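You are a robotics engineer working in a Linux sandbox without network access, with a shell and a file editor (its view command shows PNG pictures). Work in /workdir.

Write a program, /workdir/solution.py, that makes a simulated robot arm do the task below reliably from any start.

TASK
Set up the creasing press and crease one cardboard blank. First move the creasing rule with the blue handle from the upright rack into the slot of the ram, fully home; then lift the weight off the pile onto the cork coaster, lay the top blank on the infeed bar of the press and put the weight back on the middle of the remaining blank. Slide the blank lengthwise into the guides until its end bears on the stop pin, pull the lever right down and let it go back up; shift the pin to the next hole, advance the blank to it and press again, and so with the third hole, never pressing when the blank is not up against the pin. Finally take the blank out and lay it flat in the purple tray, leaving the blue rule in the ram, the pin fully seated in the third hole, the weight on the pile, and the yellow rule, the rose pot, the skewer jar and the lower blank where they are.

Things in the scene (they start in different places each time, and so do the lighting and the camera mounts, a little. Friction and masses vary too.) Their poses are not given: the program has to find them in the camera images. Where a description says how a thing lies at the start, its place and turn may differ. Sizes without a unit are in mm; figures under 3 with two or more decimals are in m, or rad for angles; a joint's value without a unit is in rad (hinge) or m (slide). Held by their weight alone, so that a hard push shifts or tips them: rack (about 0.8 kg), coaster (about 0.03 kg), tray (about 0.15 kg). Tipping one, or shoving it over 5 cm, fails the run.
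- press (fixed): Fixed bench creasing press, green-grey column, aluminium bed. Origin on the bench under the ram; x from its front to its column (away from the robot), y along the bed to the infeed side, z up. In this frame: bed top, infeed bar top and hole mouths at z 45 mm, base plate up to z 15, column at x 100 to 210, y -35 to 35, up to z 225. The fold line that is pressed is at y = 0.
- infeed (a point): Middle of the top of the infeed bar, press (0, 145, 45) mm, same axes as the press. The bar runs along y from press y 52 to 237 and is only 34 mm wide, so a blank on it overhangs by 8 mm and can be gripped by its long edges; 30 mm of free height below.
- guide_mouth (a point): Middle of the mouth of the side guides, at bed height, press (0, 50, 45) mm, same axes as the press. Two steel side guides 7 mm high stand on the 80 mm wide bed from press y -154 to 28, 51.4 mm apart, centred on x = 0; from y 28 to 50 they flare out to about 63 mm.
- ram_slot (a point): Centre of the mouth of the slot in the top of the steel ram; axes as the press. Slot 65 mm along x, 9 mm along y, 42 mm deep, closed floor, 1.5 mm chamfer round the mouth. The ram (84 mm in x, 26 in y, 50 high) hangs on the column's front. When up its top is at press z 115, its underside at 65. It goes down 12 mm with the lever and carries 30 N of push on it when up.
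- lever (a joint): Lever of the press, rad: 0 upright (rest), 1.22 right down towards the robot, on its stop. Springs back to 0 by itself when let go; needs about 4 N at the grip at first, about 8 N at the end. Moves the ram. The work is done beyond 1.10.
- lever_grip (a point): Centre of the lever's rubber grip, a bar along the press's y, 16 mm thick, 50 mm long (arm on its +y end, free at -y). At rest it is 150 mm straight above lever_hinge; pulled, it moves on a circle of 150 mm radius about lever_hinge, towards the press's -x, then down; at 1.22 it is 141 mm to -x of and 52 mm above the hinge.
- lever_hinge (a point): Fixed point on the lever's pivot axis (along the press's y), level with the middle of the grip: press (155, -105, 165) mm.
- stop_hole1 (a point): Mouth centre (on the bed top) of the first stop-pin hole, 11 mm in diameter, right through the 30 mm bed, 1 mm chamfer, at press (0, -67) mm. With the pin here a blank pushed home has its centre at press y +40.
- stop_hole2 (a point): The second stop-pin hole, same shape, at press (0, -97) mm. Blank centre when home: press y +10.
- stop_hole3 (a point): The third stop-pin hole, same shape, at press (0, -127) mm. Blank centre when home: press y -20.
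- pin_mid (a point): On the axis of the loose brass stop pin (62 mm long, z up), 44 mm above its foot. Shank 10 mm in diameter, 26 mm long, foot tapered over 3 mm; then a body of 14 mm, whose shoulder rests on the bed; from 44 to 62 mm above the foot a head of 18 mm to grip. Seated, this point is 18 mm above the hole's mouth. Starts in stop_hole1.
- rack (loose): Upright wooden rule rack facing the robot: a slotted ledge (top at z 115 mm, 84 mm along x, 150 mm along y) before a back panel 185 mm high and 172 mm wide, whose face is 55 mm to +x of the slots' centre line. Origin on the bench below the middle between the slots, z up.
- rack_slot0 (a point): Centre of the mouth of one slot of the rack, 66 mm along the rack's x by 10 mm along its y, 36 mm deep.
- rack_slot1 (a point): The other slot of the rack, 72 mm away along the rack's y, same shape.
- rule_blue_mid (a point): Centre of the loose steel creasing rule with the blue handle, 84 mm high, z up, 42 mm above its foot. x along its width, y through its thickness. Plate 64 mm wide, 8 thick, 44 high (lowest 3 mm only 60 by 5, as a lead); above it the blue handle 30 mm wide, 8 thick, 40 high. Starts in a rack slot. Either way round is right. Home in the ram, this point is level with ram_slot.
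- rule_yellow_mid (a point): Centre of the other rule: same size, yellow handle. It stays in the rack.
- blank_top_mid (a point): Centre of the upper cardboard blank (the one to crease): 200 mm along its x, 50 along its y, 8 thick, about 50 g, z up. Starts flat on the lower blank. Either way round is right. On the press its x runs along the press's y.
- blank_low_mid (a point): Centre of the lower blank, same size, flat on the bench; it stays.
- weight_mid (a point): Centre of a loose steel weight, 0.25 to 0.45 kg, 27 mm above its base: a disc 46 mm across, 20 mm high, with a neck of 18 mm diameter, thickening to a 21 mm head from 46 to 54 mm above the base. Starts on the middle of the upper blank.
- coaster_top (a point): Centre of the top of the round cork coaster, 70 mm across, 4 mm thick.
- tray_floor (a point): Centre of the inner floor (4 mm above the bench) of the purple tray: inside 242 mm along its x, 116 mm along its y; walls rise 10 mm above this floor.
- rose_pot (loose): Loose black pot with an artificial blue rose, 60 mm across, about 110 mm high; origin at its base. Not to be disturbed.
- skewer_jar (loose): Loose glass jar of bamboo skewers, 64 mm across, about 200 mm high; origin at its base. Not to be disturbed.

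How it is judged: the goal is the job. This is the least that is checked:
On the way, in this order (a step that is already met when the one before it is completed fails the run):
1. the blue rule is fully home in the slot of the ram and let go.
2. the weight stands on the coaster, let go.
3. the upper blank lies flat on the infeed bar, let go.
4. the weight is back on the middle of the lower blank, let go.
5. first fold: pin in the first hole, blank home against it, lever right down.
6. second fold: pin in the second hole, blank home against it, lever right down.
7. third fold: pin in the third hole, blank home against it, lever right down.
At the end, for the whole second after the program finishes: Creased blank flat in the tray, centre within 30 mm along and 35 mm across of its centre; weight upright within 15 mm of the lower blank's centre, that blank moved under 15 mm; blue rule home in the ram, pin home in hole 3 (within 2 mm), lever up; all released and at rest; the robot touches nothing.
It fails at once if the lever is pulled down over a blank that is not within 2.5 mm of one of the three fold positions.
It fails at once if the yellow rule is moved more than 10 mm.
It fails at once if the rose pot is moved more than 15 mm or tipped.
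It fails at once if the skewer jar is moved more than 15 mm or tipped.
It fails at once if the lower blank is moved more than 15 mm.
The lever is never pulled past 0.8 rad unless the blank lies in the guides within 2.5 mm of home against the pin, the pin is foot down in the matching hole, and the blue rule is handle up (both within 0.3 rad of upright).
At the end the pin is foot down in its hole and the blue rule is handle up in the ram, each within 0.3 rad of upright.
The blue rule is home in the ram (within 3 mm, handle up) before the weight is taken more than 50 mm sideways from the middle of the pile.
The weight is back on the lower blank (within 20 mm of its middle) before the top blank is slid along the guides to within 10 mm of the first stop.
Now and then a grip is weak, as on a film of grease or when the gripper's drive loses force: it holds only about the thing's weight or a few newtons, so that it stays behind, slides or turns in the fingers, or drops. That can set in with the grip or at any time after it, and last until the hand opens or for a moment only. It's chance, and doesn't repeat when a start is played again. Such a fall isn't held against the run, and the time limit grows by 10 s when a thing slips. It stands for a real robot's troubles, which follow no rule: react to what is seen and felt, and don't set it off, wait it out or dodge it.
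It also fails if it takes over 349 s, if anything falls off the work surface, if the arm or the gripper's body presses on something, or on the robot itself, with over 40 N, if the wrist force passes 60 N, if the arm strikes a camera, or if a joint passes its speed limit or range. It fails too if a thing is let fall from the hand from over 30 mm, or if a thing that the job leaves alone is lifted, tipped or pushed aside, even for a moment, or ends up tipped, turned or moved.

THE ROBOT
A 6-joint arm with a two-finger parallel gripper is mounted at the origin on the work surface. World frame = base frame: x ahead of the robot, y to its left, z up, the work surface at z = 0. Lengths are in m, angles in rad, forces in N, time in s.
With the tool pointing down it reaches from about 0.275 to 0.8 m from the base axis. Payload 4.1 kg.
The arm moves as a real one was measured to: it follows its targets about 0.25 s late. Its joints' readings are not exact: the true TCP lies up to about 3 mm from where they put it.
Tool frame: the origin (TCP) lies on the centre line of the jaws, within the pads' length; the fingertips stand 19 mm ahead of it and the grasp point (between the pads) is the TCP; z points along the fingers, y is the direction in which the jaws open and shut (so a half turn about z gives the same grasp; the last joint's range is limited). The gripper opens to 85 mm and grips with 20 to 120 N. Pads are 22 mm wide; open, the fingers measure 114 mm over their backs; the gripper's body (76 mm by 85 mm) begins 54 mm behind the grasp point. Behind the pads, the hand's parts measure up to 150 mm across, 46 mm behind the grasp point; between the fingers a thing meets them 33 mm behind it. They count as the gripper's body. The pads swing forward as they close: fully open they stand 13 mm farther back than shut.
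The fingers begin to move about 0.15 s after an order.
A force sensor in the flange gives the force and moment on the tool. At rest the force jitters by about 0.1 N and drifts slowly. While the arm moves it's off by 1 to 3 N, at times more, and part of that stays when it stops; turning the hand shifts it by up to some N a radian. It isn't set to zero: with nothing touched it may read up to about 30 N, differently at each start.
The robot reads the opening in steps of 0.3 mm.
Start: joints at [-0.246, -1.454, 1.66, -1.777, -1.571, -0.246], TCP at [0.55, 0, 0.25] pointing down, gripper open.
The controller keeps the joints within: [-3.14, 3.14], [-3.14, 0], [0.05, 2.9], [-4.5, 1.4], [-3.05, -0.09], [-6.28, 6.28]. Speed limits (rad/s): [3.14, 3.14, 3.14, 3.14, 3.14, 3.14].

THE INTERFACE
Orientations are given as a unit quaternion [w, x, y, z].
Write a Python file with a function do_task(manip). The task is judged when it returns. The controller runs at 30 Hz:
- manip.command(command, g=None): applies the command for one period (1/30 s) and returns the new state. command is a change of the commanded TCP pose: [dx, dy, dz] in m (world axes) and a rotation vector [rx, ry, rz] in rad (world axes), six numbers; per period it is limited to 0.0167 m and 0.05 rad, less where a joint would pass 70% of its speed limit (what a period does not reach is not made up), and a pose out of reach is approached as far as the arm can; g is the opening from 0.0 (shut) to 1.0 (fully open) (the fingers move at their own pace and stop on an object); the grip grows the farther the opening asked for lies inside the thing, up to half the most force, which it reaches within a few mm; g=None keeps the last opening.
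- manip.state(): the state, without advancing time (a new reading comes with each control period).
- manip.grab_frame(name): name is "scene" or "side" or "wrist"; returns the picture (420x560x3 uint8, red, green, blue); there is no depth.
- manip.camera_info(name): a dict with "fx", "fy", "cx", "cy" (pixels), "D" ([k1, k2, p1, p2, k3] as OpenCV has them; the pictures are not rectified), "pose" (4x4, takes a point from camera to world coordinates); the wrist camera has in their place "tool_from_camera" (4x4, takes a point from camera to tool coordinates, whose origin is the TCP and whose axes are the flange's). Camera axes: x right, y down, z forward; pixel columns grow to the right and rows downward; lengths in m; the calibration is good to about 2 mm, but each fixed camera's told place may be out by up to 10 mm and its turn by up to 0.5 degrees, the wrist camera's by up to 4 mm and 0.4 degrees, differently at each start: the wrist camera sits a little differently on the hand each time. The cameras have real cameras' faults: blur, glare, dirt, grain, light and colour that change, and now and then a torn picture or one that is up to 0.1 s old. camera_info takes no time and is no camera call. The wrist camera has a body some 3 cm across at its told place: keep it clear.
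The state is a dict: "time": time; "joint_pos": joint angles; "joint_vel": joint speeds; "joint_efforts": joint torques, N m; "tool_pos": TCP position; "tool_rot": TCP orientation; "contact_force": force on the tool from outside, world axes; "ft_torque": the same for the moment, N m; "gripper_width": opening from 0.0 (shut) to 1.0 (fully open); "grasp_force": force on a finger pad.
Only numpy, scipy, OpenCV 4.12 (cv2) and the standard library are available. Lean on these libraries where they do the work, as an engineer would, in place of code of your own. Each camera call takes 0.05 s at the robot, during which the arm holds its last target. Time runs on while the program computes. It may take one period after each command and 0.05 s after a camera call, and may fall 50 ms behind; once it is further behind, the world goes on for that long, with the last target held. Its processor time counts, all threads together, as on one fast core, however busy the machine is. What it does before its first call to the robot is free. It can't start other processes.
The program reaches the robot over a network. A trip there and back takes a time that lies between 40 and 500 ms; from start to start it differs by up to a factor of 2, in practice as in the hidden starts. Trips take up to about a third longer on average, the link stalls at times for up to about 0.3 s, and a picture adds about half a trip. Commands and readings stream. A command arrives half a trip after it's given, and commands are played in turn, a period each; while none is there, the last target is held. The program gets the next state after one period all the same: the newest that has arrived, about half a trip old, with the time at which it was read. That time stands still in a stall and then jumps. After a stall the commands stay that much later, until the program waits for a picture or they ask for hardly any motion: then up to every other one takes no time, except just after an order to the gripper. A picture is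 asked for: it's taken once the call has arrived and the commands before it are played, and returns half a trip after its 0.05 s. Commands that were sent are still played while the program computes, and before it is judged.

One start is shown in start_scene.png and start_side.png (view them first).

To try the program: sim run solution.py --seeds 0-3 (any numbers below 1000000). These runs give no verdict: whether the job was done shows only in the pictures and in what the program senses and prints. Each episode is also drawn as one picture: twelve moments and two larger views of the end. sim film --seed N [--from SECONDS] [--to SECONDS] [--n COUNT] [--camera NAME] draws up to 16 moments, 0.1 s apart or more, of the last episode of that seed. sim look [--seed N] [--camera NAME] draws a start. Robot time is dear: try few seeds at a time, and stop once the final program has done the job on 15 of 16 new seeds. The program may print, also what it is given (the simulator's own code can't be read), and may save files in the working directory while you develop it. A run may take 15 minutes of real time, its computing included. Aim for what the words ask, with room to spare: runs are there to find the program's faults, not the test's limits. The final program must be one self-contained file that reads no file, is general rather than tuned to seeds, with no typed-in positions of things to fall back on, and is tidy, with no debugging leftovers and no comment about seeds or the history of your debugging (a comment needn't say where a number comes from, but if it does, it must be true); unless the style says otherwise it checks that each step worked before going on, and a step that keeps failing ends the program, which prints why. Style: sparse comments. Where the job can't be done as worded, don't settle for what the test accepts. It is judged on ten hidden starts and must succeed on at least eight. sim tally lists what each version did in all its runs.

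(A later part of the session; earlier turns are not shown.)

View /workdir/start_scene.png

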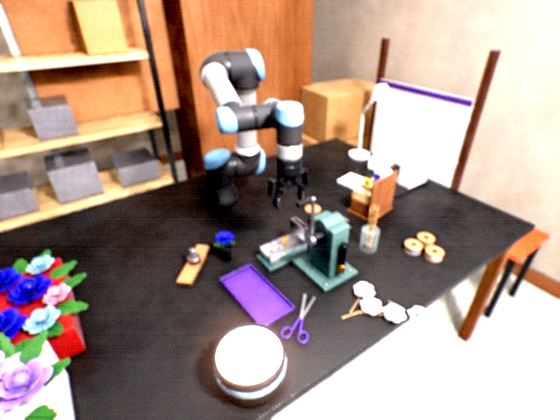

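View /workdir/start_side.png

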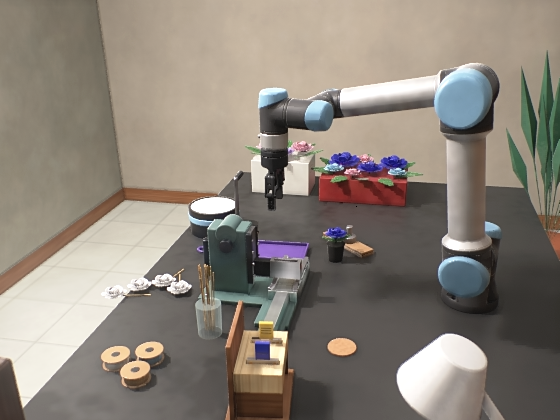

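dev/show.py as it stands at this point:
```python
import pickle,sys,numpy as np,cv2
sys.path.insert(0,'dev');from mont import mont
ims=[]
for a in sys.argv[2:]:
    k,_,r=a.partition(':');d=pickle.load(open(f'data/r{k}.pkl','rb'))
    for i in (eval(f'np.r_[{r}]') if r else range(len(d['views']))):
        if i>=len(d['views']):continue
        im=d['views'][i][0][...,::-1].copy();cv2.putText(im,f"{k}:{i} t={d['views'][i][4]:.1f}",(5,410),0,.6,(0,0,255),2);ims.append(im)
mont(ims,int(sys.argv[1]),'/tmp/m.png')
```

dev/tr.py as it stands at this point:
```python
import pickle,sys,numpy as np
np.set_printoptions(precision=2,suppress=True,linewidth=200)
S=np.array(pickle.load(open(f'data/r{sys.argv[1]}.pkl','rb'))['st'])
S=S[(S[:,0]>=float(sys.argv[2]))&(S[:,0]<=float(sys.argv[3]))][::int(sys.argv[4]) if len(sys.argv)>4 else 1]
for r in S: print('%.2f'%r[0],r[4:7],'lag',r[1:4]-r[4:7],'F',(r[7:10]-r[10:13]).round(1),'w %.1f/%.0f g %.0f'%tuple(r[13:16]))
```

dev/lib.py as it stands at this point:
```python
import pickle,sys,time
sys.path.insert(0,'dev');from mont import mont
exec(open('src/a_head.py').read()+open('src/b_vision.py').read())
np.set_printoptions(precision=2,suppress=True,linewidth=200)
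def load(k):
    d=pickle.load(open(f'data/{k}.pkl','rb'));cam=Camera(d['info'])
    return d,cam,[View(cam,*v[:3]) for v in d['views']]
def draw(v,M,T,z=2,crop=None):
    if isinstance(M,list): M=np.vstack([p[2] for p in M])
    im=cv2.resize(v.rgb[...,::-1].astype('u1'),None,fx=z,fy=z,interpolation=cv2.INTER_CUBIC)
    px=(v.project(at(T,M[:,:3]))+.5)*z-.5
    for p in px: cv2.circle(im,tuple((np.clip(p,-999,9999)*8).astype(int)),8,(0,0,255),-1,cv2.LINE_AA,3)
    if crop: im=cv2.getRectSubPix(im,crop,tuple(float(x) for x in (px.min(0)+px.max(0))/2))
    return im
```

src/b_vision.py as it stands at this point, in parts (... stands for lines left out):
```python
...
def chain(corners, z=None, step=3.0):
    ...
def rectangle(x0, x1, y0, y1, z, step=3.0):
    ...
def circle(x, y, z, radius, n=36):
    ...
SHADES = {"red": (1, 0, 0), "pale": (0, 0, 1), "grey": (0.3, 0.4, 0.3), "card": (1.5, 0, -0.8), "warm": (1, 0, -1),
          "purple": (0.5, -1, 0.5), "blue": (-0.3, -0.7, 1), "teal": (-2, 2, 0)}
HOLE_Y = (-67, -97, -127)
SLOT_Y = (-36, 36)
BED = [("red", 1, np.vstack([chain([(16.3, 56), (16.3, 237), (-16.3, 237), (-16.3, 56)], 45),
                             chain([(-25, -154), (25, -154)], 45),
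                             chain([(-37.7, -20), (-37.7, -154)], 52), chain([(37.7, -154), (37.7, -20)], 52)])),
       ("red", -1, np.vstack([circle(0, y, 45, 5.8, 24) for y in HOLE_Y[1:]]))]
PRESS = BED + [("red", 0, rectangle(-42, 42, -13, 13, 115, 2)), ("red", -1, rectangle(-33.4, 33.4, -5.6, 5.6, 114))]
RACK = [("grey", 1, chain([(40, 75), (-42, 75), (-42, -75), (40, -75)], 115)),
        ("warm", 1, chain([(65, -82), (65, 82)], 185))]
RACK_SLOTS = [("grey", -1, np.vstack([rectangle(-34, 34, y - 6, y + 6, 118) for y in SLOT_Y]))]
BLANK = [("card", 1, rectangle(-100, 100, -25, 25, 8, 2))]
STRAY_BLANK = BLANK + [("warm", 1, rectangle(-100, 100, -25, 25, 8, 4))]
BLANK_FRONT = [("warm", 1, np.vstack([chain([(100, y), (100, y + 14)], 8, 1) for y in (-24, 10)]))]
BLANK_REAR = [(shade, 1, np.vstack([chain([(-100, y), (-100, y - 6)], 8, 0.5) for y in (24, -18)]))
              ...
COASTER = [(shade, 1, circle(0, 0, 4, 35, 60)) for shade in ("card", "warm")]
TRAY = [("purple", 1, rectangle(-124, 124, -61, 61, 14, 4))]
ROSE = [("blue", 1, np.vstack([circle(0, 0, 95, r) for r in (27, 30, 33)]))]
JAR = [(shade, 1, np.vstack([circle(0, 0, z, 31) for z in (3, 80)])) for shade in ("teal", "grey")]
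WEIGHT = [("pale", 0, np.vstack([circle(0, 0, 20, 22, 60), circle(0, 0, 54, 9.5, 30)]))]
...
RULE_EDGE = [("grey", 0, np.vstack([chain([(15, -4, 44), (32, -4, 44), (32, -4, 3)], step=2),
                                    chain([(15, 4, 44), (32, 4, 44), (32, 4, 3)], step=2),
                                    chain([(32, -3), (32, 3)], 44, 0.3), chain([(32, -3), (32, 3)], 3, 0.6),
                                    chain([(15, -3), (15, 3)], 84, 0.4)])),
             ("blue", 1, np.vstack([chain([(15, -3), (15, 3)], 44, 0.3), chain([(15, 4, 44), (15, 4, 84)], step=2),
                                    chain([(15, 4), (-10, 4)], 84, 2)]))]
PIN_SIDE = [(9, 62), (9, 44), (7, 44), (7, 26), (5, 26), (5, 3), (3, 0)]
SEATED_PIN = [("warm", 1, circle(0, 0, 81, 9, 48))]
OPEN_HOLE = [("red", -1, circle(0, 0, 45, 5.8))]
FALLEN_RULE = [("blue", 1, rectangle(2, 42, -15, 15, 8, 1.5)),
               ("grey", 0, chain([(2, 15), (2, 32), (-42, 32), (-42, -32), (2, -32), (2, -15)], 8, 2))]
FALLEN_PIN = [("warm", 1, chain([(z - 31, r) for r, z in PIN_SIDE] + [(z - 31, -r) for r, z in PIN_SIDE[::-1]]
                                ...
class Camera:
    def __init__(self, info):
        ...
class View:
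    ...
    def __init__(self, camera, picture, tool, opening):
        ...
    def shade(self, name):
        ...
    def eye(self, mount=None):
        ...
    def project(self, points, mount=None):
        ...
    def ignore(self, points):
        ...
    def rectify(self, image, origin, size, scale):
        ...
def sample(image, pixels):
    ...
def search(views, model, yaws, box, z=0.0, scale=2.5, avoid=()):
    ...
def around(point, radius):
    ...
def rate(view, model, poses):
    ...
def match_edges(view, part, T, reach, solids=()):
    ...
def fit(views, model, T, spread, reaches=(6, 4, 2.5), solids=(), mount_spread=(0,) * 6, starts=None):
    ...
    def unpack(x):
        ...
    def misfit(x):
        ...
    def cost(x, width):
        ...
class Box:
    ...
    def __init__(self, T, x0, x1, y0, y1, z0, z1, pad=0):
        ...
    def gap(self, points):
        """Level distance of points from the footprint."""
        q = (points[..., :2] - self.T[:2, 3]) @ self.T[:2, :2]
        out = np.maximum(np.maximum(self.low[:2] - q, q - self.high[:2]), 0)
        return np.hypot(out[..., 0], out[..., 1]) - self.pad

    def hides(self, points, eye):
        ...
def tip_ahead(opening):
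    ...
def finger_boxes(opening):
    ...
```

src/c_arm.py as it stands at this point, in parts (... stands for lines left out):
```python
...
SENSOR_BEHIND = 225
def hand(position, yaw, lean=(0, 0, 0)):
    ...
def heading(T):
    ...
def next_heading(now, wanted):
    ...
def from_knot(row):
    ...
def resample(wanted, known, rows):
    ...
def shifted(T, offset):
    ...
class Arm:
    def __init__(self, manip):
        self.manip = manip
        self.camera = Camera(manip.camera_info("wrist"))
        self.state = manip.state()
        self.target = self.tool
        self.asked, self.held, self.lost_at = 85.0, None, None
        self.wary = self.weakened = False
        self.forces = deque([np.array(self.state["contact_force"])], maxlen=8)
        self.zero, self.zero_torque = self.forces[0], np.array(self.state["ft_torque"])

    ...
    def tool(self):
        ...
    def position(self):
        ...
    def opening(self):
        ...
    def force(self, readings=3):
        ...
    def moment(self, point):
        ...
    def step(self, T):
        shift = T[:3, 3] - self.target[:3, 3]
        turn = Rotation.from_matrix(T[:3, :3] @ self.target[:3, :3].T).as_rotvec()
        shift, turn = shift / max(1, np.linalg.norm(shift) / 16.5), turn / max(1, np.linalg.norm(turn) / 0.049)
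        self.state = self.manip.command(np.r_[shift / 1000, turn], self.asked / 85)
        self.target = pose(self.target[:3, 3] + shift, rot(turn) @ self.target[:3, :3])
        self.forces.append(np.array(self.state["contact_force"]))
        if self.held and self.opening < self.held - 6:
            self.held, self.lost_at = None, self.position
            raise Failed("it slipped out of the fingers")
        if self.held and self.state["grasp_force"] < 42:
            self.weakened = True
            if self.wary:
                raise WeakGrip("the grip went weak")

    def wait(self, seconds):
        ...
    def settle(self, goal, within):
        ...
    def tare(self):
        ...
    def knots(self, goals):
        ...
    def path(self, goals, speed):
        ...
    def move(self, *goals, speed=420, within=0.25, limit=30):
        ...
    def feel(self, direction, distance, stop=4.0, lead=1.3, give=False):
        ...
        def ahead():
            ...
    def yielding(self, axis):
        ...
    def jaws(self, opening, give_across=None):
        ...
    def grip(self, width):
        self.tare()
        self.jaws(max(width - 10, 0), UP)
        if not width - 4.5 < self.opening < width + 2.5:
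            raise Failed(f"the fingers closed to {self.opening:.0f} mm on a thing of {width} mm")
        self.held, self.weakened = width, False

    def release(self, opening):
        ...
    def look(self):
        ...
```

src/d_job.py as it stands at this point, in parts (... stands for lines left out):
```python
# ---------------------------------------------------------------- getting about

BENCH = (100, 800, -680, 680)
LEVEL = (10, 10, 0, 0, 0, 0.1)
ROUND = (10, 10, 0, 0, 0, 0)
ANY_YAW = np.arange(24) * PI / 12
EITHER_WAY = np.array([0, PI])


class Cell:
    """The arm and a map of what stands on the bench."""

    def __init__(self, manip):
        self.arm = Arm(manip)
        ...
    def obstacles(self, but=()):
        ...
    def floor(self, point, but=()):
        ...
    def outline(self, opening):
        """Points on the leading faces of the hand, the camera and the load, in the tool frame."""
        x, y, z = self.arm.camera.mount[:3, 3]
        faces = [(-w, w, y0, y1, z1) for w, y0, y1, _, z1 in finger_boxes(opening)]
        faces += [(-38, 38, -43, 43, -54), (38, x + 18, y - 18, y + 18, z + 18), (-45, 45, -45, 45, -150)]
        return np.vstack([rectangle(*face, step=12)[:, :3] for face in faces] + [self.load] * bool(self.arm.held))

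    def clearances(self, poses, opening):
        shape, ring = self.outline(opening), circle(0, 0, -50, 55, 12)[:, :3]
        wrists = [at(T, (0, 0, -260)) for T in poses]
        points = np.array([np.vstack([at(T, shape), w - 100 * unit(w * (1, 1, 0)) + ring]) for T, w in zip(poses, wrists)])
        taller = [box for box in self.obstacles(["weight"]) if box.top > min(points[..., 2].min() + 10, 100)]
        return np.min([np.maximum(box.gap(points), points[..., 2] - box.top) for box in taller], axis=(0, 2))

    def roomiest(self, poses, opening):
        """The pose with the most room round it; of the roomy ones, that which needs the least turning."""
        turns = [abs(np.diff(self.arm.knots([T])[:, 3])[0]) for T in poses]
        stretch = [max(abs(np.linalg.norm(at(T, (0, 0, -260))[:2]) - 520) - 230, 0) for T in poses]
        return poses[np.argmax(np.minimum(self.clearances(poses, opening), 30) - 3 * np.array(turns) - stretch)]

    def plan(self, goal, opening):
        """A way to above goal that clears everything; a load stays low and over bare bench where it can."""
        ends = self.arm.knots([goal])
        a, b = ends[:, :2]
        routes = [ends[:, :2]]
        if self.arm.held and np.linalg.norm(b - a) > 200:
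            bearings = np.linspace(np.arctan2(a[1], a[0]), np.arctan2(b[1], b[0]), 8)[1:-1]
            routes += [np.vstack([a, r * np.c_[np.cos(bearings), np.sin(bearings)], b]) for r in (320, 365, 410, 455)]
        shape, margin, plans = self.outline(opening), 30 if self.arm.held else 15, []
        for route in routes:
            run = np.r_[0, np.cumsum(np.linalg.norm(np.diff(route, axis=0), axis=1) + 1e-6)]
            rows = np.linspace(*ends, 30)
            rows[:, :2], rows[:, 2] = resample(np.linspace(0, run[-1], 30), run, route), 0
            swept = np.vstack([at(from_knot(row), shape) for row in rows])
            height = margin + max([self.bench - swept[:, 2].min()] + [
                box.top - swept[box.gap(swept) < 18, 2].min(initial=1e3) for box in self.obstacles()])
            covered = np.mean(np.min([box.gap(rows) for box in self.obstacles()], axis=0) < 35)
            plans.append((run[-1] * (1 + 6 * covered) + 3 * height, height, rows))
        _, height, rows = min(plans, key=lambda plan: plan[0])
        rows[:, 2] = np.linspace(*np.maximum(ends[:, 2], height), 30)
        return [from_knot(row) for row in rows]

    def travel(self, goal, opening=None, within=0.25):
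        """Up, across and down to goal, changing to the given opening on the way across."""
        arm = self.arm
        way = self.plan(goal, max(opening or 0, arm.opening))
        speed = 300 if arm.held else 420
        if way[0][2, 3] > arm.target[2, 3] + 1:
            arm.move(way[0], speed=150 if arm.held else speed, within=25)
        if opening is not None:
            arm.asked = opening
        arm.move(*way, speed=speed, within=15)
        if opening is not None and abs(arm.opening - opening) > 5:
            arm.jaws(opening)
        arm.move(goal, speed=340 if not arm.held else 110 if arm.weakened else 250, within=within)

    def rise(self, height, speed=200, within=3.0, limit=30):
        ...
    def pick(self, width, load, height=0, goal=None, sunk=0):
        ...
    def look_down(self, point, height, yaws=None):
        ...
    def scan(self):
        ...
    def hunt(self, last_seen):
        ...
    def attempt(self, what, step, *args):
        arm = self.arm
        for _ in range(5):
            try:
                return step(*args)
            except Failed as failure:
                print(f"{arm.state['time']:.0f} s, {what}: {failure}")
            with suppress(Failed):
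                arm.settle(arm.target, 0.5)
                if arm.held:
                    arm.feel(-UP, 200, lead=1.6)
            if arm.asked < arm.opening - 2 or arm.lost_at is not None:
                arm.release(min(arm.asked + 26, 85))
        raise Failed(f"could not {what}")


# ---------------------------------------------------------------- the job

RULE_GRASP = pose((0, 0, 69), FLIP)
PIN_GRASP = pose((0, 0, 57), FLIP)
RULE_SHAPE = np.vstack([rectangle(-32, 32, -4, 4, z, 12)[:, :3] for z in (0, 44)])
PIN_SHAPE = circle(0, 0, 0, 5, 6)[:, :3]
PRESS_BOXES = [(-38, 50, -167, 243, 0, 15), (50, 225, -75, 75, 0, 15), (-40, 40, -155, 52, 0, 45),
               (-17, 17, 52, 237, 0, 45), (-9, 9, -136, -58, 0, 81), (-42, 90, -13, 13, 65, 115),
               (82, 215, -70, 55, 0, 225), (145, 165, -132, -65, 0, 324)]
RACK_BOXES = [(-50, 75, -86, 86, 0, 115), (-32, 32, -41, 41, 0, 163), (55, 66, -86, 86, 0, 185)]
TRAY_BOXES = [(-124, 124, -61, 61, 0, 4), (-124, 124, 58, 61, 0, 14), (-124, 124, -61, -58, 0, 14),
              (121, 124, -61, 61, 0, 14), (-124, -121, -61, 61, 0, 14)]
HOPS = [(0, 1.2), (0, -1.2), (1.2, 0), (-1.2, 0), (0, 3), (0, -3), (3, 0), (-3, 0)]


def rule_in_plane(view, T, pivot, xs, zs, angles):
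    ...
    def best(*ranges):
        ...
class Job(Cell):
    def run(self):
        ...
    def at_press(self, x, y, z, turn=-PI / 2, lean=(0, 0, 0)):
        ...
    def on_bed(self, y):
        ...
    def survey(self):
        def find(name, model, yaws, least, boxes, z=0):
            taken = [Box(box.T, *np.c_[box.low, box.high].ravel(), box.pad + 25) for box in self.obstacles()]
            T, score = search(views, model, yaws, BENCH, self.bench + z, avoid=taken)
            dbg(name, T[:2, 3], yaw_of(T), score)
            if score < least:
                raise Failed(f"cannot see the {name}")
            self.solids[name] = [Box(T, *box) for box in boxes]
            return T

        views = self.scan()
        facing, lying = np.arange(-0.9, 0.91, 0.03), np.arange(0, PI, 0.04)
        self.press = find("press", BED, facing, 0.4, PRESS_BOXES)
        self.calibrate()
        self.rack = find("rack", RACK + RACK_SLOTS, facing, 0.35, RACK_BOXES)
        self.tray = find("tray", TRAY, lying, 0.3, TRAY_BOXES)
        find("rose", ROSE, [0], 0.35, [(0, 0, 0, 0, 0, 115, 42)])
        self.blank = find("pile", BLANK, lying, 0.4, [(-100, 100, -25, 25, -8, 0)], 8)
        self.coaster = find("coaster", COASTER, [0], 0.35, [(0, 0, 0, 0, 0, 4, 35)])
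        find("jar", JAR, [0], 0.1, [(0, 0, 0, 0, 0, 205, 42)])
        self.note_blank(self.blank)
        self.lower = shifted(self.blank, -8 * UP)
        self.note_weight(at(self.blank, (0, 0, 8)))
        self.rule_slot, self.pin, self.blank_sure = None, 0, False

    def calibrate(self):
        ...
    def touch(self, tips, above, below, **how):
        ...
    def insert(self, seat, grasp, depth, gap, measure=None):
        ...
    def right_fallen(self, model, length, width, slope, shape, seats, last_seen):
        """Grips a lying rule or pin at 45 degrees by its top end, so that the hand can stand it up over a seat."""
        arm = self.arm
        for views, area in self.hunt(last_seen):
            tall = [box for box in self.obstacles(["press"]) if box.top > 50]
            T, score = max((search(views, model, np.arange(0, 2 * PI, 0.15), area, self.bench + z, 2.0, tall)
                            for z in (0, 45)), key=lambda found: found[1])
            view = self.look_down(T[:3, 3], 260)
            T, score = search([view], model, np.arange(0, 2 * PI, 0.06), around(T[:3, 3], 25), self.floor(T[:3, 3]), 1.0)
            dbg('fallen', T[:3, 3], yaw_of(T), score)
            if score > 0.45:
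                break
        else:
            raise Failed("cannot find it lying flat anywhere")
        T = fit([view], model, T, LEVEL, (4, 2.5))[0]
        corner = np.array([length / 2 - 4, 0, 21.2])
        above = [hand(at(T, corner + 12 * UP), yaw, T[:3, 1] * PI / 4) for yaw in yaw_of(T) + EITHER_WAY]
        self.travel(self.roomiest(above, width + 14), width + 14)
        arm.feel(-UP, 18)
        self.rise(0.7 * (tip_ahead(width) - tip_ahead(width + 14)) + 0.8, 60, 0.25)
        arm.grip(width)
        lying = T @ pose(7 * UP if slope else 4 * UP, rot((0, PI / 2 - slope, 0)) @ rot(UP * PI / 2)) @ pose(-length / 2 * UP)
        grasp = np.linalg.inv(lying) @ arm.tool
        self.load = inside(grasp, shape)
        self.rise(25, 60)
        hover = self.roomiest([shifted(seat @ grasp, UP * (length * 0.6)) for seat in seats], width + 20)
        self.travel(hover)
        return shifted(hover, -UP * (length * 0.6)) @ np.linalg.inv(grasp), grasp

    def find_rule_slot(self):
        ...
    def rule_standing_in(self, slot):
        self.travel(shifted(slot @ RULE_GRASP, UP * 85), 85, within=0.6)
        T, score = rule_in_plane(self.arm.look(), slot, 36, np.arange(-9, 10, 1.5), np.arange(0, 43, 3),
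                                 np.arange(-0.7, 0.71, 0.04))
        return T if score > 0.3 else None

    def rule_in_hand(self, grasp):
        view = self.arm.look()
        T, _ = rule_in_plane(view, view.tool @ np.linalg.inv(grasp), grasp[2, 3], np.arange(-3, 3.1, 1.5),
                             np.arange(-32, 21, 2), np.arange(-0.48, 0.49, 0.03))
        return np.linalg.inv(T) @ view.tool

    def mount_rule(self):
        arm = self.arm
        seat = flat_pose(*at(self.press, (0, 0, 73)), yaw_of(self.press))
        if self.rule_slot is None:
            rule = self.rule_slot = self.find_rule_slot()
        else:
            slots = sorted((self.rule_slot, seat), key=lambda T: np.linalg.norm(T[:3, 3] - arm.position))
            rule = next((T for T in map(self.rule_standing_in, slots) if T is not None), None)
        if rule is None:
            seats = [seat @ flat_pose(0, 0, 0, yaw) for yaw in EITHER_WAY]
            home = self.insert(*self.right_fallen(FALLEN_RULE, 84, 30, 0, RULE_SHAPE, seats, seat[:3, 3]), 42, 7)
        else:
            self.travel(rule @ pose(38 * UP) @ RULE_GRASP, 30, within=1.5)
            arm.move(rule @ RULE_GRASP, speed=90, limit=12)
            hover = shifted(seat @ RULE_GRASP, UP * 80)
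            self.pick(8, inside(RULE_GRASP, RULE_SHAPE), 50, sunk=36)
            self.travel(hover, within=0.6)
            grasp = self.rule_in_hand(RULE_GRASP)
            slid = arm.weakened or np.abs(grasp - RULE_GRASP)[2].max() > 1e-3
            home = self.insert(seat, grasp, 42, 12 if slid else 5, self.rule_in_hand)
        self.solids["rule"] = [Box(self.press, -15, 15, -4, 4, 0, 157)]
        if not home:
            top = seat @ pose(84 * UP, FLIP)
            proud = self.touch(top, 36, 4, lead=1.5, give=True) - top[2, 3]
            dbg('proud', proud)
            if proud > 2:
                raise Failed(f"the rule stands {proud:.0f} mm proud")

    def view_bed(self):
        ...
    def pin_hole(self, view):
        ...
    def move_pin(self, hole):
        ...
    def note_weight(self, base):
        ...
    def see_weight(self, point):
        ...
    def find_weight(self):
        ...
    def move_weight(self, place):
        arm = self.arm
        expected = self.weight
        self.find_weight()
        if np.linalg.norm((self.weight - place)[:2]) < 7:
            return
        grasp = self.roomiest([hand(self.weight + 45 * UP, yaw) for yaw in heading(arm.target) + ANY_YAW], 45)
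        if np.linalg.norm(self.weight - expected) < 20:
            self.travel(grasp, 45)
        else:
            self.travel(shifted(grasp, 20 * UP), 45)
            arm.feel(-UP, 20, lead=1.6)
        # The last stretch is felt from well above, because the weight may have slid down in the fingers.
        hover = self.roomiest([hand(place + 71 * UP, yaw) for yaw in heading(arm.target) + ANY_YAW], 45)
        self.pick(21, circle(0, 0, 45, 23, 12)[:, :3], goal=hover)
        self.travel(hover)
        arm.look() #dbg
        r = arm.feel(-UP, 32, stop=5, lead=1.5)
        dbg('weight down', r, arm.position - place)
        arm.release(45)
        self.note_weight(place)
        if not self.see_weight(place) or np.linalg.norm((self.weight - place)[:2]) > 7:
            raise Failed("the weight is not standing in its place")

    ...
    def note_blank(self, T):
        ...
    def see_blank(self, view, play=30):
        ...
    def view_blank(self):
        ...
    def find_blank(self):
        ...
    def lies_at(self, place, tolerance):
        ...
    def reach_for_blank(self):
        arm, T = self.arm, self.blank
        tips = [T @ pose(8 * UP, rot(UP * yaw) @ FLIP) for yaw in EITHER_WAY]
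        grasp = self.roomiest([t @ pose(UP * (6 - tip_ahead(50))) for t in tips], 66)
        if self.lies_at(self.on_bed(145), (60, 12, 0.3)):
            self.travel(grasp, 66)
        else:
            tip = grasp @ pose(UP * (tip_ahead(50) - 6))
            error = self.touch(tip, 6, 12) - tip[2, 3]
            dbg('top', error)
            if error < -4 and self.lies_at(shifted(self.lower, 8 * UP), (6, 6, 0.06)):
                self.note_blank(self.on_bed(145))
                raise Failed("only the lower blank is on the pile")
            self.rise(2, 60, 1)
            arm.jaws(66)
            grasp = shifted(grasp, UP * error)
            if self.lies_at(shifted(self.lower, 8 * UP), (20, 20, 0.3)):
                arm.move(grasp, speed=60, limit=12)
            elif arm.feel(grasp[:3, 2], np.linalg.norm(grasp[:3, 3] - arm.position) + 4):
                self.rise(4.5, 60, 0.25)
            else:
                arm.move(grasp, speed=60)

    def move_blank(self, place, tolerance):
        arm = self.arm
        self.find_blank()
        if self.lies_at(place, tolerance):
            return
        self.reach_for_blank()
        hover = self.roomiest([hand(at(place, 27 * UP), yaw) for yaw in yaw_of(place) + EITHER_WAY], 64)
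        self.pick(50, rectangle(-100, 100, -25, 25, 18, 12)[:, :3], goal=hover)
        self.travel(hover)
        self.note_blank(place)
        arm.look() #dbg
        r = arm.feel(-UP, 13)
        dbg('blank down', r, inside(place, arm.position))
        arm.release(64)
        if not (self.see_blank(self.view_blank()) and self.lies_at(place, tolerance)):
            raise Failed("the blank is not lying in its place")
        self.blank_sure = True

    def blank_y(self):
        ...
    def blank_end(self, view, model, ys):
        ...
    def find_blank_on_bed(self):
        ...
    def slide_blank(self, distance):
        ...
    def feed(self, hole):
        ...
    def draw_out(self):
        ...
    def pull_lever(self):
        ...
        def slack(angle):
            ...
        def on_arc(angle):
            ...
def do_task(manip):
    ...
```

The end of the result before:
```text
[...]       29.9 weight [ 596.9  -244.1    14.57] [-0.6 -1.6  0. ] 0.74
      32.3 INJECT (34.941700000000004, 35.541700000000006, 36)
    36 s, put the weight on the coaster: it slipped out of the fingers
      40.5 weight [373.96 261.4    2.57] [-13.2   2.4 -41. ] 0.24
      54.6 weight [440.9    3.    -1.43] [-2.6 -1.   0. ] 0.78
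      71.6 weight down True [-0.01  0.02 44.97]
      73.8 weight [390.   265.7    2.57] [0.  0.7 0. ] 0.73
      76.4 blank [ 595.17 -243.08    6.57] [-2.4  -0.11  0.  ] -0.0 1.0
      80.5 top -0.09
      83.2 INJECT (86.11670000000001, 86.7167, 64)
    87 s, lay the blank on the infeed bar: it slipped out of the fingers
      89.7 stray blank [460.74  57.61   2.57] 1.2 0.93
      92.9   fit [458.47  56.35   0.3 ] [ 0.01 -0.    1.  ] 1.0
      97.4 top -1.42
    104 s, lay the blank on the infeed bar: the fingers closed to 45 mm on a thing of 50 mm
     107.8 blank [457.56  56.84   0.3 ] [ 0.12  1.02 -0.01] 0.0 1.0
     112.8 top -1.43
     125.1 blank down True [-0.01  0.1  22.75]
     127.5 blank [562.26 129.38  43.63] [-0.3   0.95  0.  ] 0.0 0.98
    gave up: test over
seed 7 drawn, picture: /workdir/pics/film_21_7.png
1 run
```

```bash
cd /workdir; cp data/r6.pkl data/c6.pkl; cp data/r7.pkl data/c7.pkl; python3 dev/show.py 4 6:11:14 7:11:13 7:18:19 7:22:28; python3 dev/tr.py 7 99 104 8; sim film --seed 6 --from 34.8 --to 36.3 --n 8 --camera side
```

View /tmp/m.png

View /workdir/pics/film_20_6.png

```text
99.03 [458.59  56.34  27.18] lag [ 0.01 -0.01 -1.14] F [-0.4  0.3 -0.3] w 65.9/66 g 0
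99.29 [458.58  56.34  26.13] lag [ 0.02 -0.01 -1.17] F [-0.3  0.  -0.5] w 65.9/66 g 0
99.56 [458.57  56.34  25.07] lag [ 0.02 -0.01 -1.16] F [-0.2 -0.4  0.1] w 65.9/66 g 0
99.83 [458.57  56.34  24.02] lag [ 0.02 -0.01 -1.17] F [-0.4  0.3  0.1] w 65.9/66 g 0
100.08 [458.56  56.34  23.01] lag [ 0.01 -0.01 -1.21] F [ 0.3 -0.1 -0.1] w 65.9/66 g 0
100.36 [458.55  56.34  21.92] lag [ 0.02 -0.01 -1.17] F [-0.1  0.2 -0.4] w 65.9/66 g 0
100.62 [458.55  56.34  20.87] lag [ 0.02 -0.01 -1.17] F [-0.4  0.6  0. ] w 65.9/66 g 0
100.89 [458.54  56.34  19.82] lag [ 0.02 -0.   -1.17] F [0.  0.7 0.2] w 65.9/66 g 0
101.16 [458.54  56.35  18.77] lag [ 0.02 -0.01 -1.17] F [-0.   0.3  0.2] w 65.9/66 g 0
101.42 [458.73  56.29  17.89] lag [-0.18  0.05 -1.21] F [-0.8  0.5  3.5] w 65.9/66 g 2
101.69 [458.96  56.24  17.45] lag [-0.4  0.1  0.8] F [-3.7  0.8  9.7] w 65.9/66 g 5
101.95 [458.84  56.27  17.73] lag [-0.28  0.07 -0.24] F [-1.3  0.5  5.1] w 65.9/66 g 3
102.22 [458.74  56.29  17.98] lag [-0.18  0.05  4.01] F [-0.4  0.4  2.7] w 65.9/66 g 1
102.49 [458.56  56.34  21.05] lag [-0.   -0.    0.93] F [-0.4 -0.4  0.4] w 65.9/66 g 0
102.76 [458.54  56.35  21.86] lag [ 0.01 -0.01  0.13] F [-0.6 -0.2  0.4] w 65.9/66 g 0
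103.03 [458.54  56.35  21.97] lag [ 0.02 -0.01  0.02] F [-0.   0.4 -0.1] w 65.9/40 g 0
103.29 [459.01  56.26  22.56] lag [-0.45  0.08 -0.58] F [-3.3  0.2 14.3] w 44.9/40 g 59
103.56 [459.02  56.26  22.62] lag [-0.52  0.08 -0.63] F [-3.1  0.6 13.8] w 44.6/40 g 59
103.83 [459.01  56.26  22.62] lag [-0.54  0.09 -0.63] F [-2.6  0.5 13.6] w 44.6/40 g 59
picture: /workdir/pics/part_0_6.png
```

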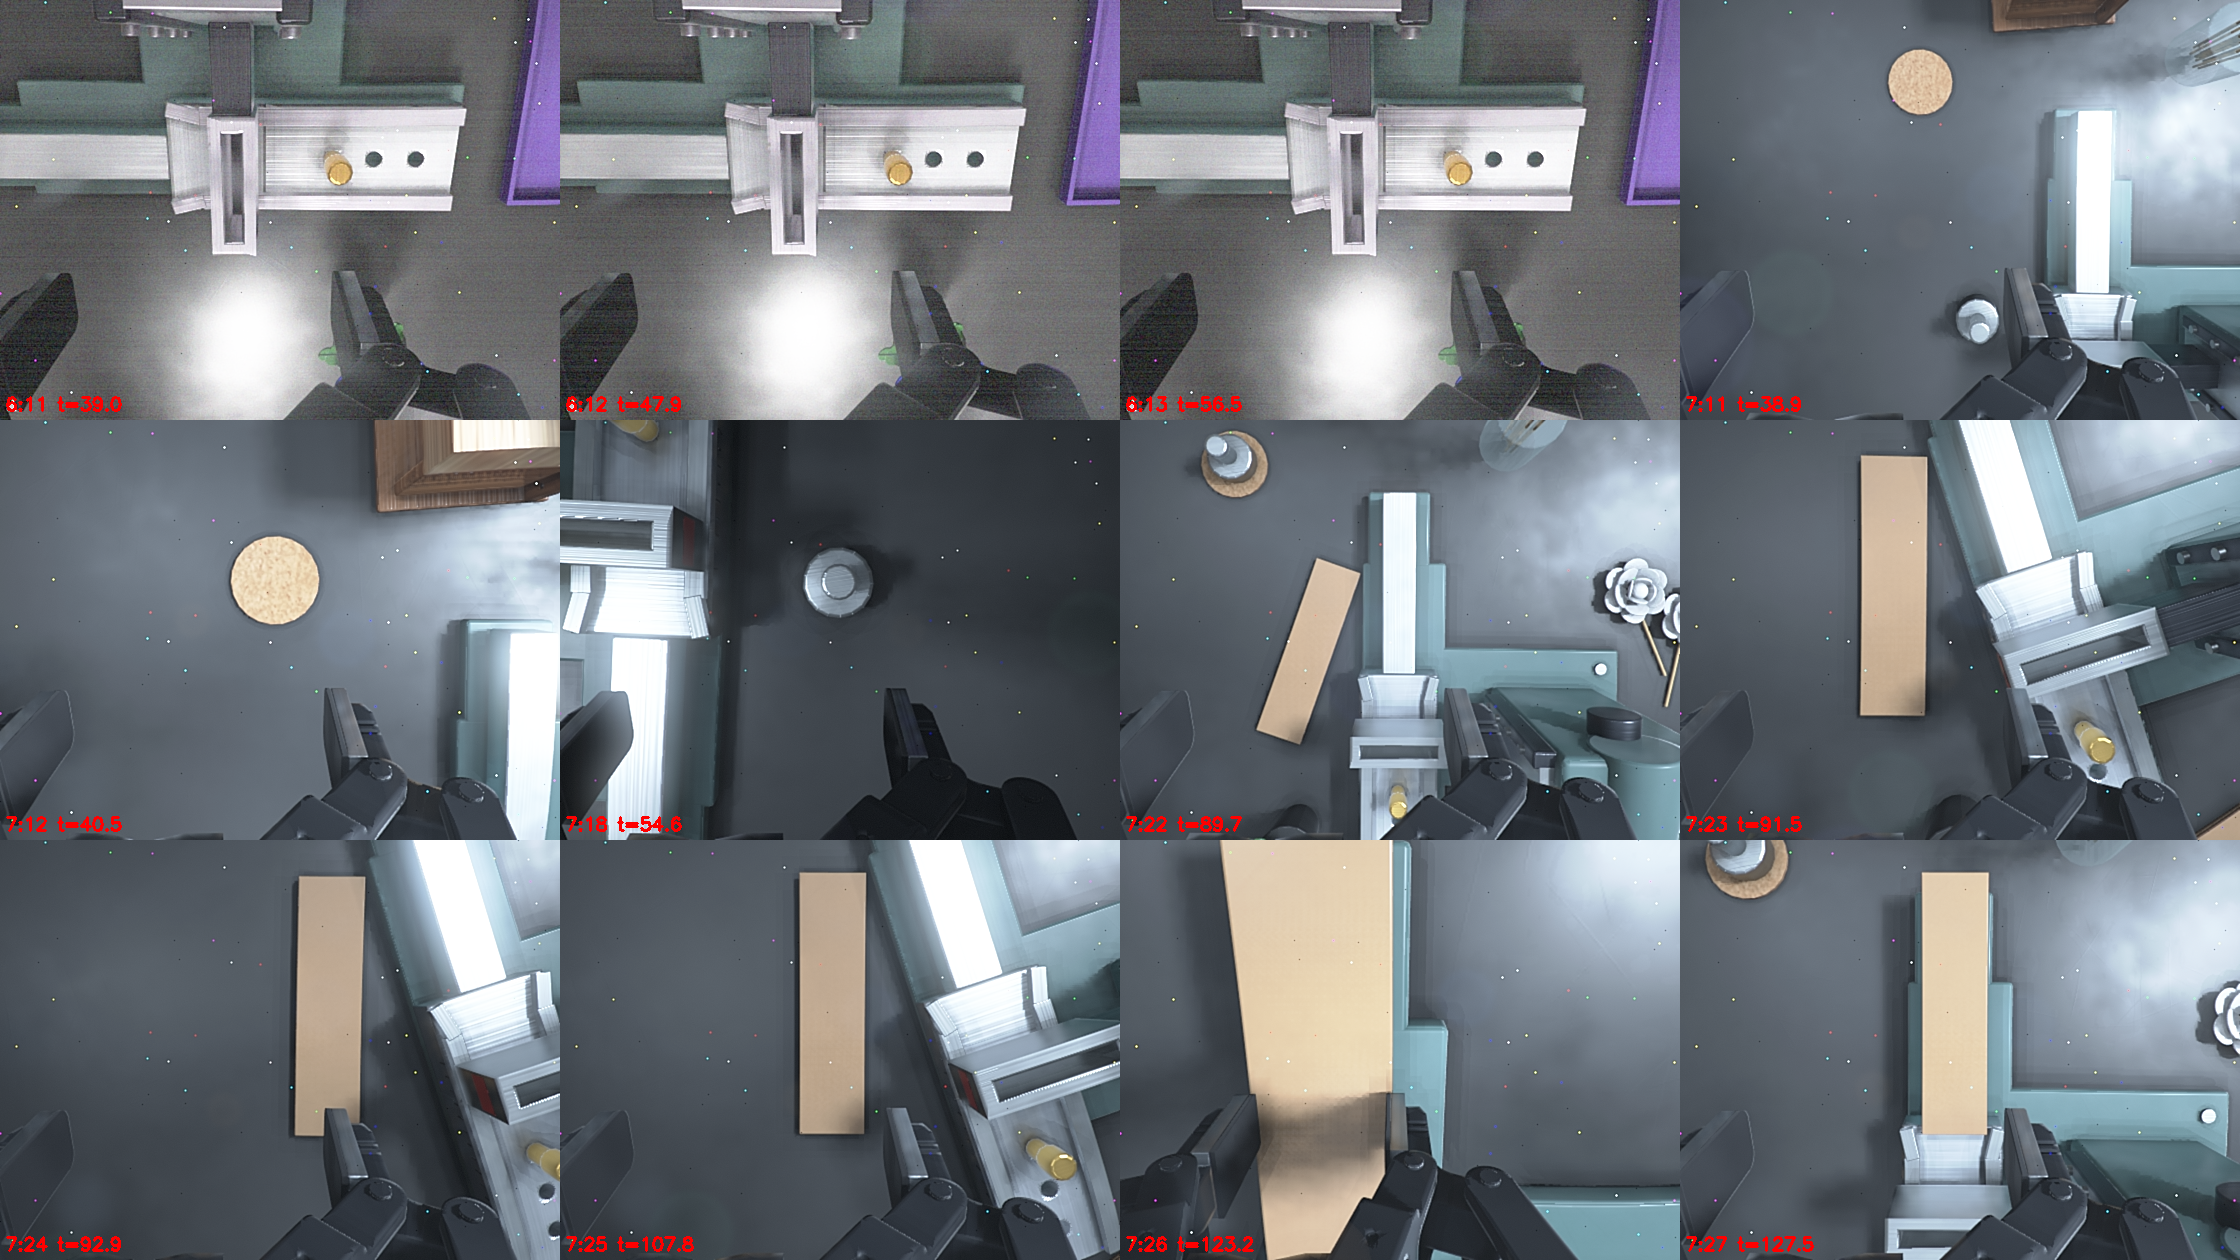

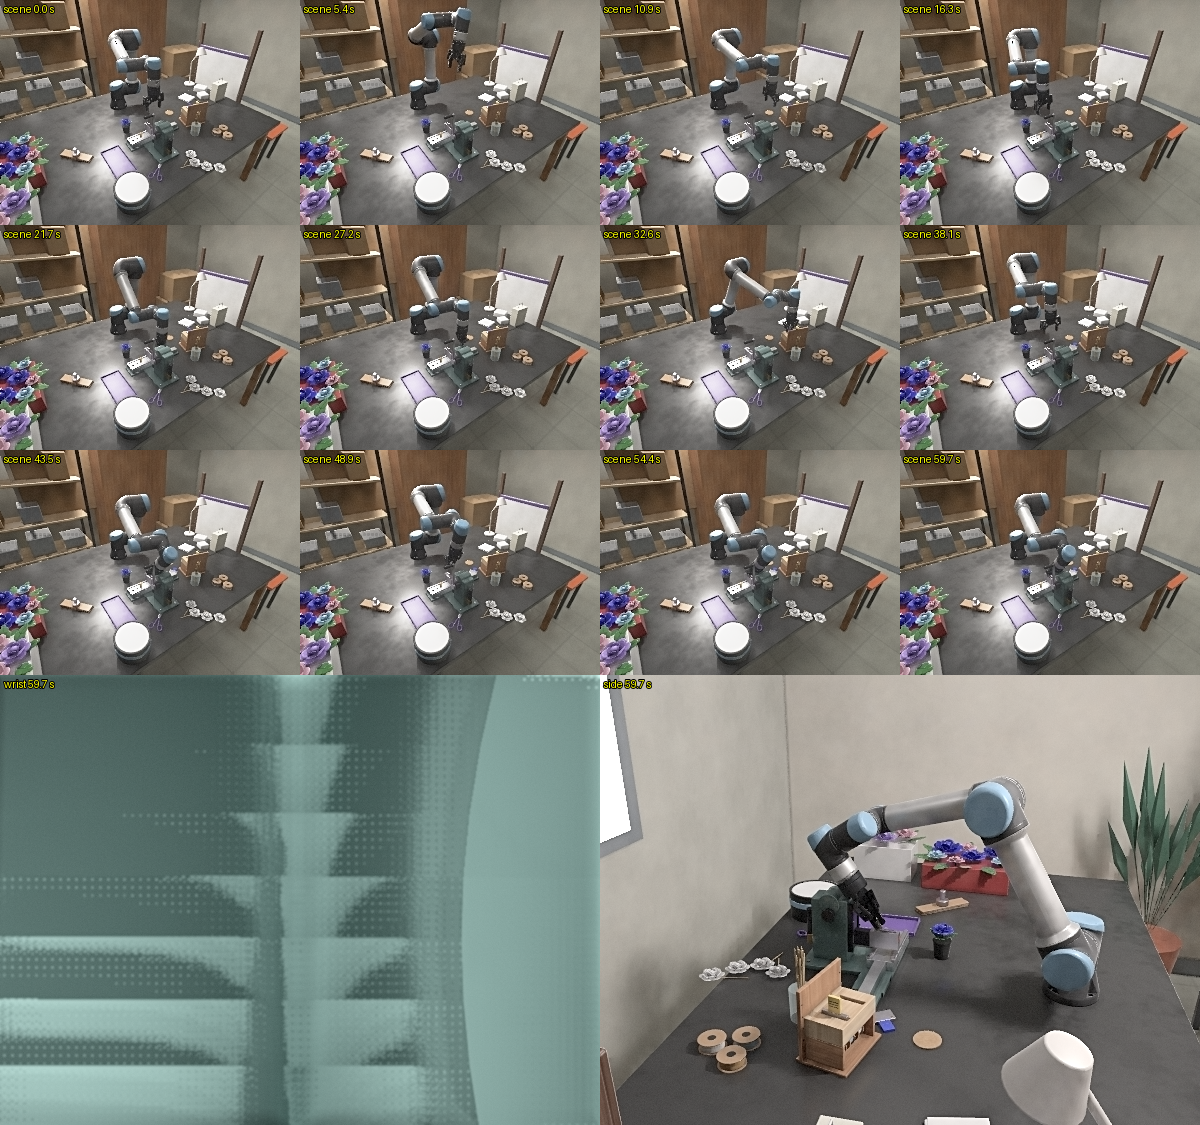

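```bash
cd /workdir; python3 - <<'E'
exec(open('dev/ed.py').read())
e=Ed('src/b_vision.py')
e.span('        out = np.maximum(np.maximum(self.low[:2]','    def hides','''        x, y = np.moveaxis(np.maximum(self.low[:2] - q, q - self.high[:2]), -1, 0)
        return np.hypot(np.maximum(x, 0), np.maximum(y, 0)) + np.minimum(np.maximum(x, y), 0) - self.pad

''').r('from the footprint."""','from the footprint, negative within it."""').w()
e=Ed('src/c_arm.py')
e.r('self.held - 6:','self.held - 7:').r('width - 4.5 <','width - 6 <')
e.r('None, self.position\n','None, self.last_felt\n').r('''        if self.held and self.opening''','''        if self.state["grasp_force"] > 0.3:
            self.last_felt = self.position
        if self.held and self.opening''').r('        self.wary = self','        self.last_felt = self.position\n        self.wary = self').w()
e=Ed('src/d_job.py')
e.r('def roomiest(self, poses, opening):','def roomiest(self, poses, opening, penalties=0):')
e.span('        return poses[np.argmax(np.minimum','    def plan','''        room = self.clearances(poses, opening)
        best = np.argmax(np.minimum(room, 30) + 3 * np.minimum(room, 8) - 3 * np.array(turns) - stretch - penalties)
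        if room[best] < 12: dbg('room', room[best]) #dbg
        return poses[best]

''')
e.span('            bearings =','        shape, margin','''            bearings = np.linspace(np.arctan2(a[1], a[0]), np.arctan2(b[1], b[0]), 8)
            arc = np.c_[np.cos(bearings), np.sin(bearings)]
            routes += [np.vstack([a, r * part, b]) for r in (320, 370, 420) for part in (arc, arc[1:-1])]
''')
e.r('''        way = self.plan(goal, max''','''        if not arm.held and self.clearances([goal], opening)[0] < -8:
            raise Failed("there is no room for the hand")
        way = self.plan(goal, max''')
e.r('''        T, score = rule_in_plane(self.arm.look(), slot, 36, np.arange(-9, 10, 1.5), np.arange(0, 43, 3),
                                 np.arange(-0.7, 0.71, 0.04))
        return T if score > 0.3 else None''','''        view = self.arm.look()
        T, score = rule_in_plane(view, slot, 36, np.arange(-9, 10, 1.5), np.arange(0, 43, 3), np.arange(-0.7, 0.71, 0.04))
        handle = np.vstack([chain([(15, y, 50), (15, y, 84), (-12, y, 84)])[:, :3] for y in (-2, 2)])
        blue = sample(view.shade("blue"), view.project(at(T, handle[None]))).mean() - np.median(view.shade("blue"))
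        dbg('standing', score, blue)
        return T if score > 0.3 and blue > 15 else None''')
e.r('''        if self.rule_slot is None:''','''        seats = [seat @ flat_pose(0, 0, 0, yaw) for yaw in EITHER_WAY]
        if self.rule_slot is None:''').r('''            seats = [seat @ flat_pose(0, 0, 0, yaw) for yaw in EITHER_WAY]
            home''','''            home''')
e.r('''            self.travel(rule @ pose(38 * UP) @ RULE_GRASP, 30, within=1.5)
            arm.move(rule @ RULE_GRASP, speed=90, limit=12)
''','''            reach = self.roomiest([rule @ flat_pose(0, 0, 0, yaw) @ RULE_GRASP for yaw in EITHER_WAY], 30, (0, 20))
            self.travel(reach @ pose(-38 * UP), 30, within=1.5)
            arm.move(reach, speed=90, limit=12)
''')
e.r('''            home = self.insert(seat, grasp, 42, 12''','''            if slid and self.clearances([seat @ grasp], 30)[0] < 5:
                seat = seats[1]
                self.travel(shifted(seat @ grasp, UP * 60))
            home = self.insert(seat, grasp, 42, 12''')
e.r('''        """Points on the leading faces of the hand, the camera and the load, in the tool frame."""''','''        """Points on the leading faces of the hand and the camera, in the tool frame."""''')
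e.r(' for face in faces] + [self.load] * bool(self.arm.held))',' for face in faces])')
e.r('''        shape, margin, plans = self.outline(opening), 30 if self.arm.held else 15, []
''','''        shape, margin, plans = self.outline(opening), 15, []
        if self.arm.held:
            shape, margin = np.vstack([shape, self.load]), 30
''')
e.r('self.obstacles(["weight"]) if box.top > min(','self.obstacles(HANDLED) if box.top > min(')
e.r('EITHER_WAY = np.array([0, PI])','EITHER_WAY = np.array([0, PI])\nHANDLED = ("weight", "blank", "pin", "rule", "racked rules")')
e.r(' (-9, 9, -136, -58, 0, 81),',' (26, 43, -155, 52, 0, 52), (-43, -26, -155, 52, 0, 52),\n              ').r('65, 115),\n               (82','65, 115), (82').r(' (-32, 32, -41, 41, 0, 163),','')
e.r('''        self.note_blank(self.blank)
''','''        self.solids["racked rules"] = [Box(self.rack, -32, 32, -41, 41, 0, 163)]
        self.solids["pin"] = [Box(self.press, -9, 9, -136, -58, 0, 81)]
        self.note_blank(self.blank)
''')
e.r('''        tips = [T @ pose(8 * UP, rot(UP * yaw) @ FLIP) for yaw in EITHER_WAY]
        grasp = self.roomiest([t @ pose(UP * (6 - tip_ahead(50))) for t in tips], 66)
''','''        xs = np.arange(-75, 76, 25)
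        grasps = [T @ hand((x, 0, 2 + tip_ahead(50)), yaw) for x in xs for yaw in EITHER_WAY]
        grasp = self.roomiest(grasps, 66, np.repeat(np.abs(xs), 2) * 0.8)
''')
e.span('        hover = self.roomiest([hand(at(place, 27','        self.travel(hover)','''        x = inside(arm.tool, self.blank[:3, 3])[0]
        hover = self.roomiest([place @ flat_pose(0, 0, 0, yaw) @ hand((-x, 0, 27), 0) for yaw in EITHER_WAY], 64)
        self.pick(50, rectangle(x - 100, x + 100, -25, 25, 18, 12)[:, :3], goal=hover)
''')
e.w()
E
cat src/*.py > /tmp/p.py; . dev/fn.sh
inj 6 '[[8,1,2.5,.6,25]]' rule '[]'
inj 8 '[[18,1,2.75,.8,34]]' 'hole 2' '["rule","weight","blank","fold"]'
```

```text
seed 6: ran (75.15 s, 7.45 s of it while the program computed)
  peaks (forces smoothed over 0.04 s; joint_speed as a share of its limit): {'wrist_N': 17.71, 'joint_speed': 0.49}
  printed:
      24.5 z error -2.31
      24.5 rack [535.  387.5] -0.27 0.72
      24.5 rose [ 375.  -112.5] 0.0 0.86
      24.5 pile [ 422.5 -487.5] 0.72 0.93
      24.5 coaster [355. 315.] 0.0 0.93
      30.2 rack [535.28 390.48  -1.53] 1.0 [-24.46  49.49]
      33.1 INJECT (35.5667, 36.1667, 25)
    37 s, put the blue rule in the ram: it slipped out of the fingers
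      39.5   rule [ 2.  -1.2  0.   0. ] 0.1
      39.5   rule [-1.5  -0.4   0.    0.62] 0.48
      39.5 standing 0.48 6.08
      42.0   rule [-0.25 -1.2   0.    0.  ] -0.0
      42.0   rule [ 9.    0.4  36.    0.18] 0.38
      42.0 standing 0.38 -26.95
      46.0 fallen [452.31 129.62  -1.53] -0.94 0.88
      46.0 room -8.83
    46 s, put the blue rule in the ram: there is no room for the hand
      48.0   rule [ 2.  -1.2  0.   0. ] 0.13
      48.0   rule [-3.   -0.4   3.    0.62] 0.44
      48.0 standing 0.44 8.69
      50.6   rule [-2.  -1.2  0.   0. ] 0.01
      50.6   rule [ 9.    0.4  36.    0.18] 0.35
      50.6 standing 0.35 -27.04
      55.2 fallen [452.11 129.1   -1.53] -0.94 0.88
      55.2 room -8.79
    55 s, put the blue rule in the ram: there is no room for the hand
      57.3   rule [ 1.5 -1.2  0.   0. ] 0.13
      57.3   rule [-3.   -0.4   3.    0.62] 0.45
      57.3 standing 0.45 7.56
      59.8   rule [-2.  -1.2  0.   0. ] -0.01
      59.8   rule [ 1.5  -0.4  21.    0.22] 0.33
      59.8 standing 0.33 -27.21
      64.5 fallen [452.11 129.1   -1.53] -0.94 0.88
      64.5 room -8.78
    64 s, put the blue rule in the ram: there is no room for the hand
      66.5   rule [ 2.  -0.8  0.   0. ] 0.12
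      66.5   rule [-1.5  -0.4   0.    0.62] 0.47
      66.5 standing 0.47 6.17
      69.0   rule [-2.  -1.2  0.   0. ] 0.02
      69.0   rule [ 9.    0.4  36.    0.18] 0.36
      69.0 standing 0.36 -27.22
      73.8 fallen [452.11 129.1   -1.53] -0.94 0.89
      73.8 room -8.76
    74 s, put the blue rule in the ram: there is no room for the hand
    gave up: could not put the blue rule in the ram
seed 6 drawn, picture: /workdir/pics/film_22_6.png
1 run
seed 8: ran (63.44 s, 3.36 s of it while the program computed)
  peaks (forces smoothed over 0.04 s; joint_speed as a share of its limit): {'wrist_N': 29.75, 'joint_speed': 0.48}
  printed:
      25.3 z error -0.7
      25.3 rack [467.5 487.5] 0.36 0.73
      25.3 rose [ 310. -285.] 0.0 0.87
      25.3 pile [ 600. -340.] 0.04 0.93
      25.3 coaster [520.  157.5] 0.0 0.89
      32.9 INJECT (35.6667, 36.466699999999996, 34)
    37 s, move the pin to hole 2: it slipped out of the fingers
      37.7 room -0.72
      40.0 pin [0.06 0.23 0.77] [0.94 0.17 0.03]
    43 s, move the pin to hole 2: the fingers closed to 11 mm on a thing of 18 mm
      43.6 room -0.72
      46.1 pin [0.06 0.21 0.78] [0.94 0.15 0.13]
    49 s, move the pin to hole 2: the fingers closed to 11 mm on a thing of 18 mm
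      49.8 room -0.72
      52.2 pin [0.06 0.22 0.77] [0.94 0.13 0.11]
    55 s, move the pin to hole 2: the fingers closed to 11 mm on a thing of 18 mm
      55.9 room -0.72
      58.4 pin [0.05 0.22 0.77] [0.94 0.13 0.13]
    61 s, move the pin to hole 2: the fingers closed to 11 mm on a thing of 18 mm
    gave up: could not move the pin to hole 2
seed 8 drawn, picture: /workdir/pics/film_23_8.png
1 run
```

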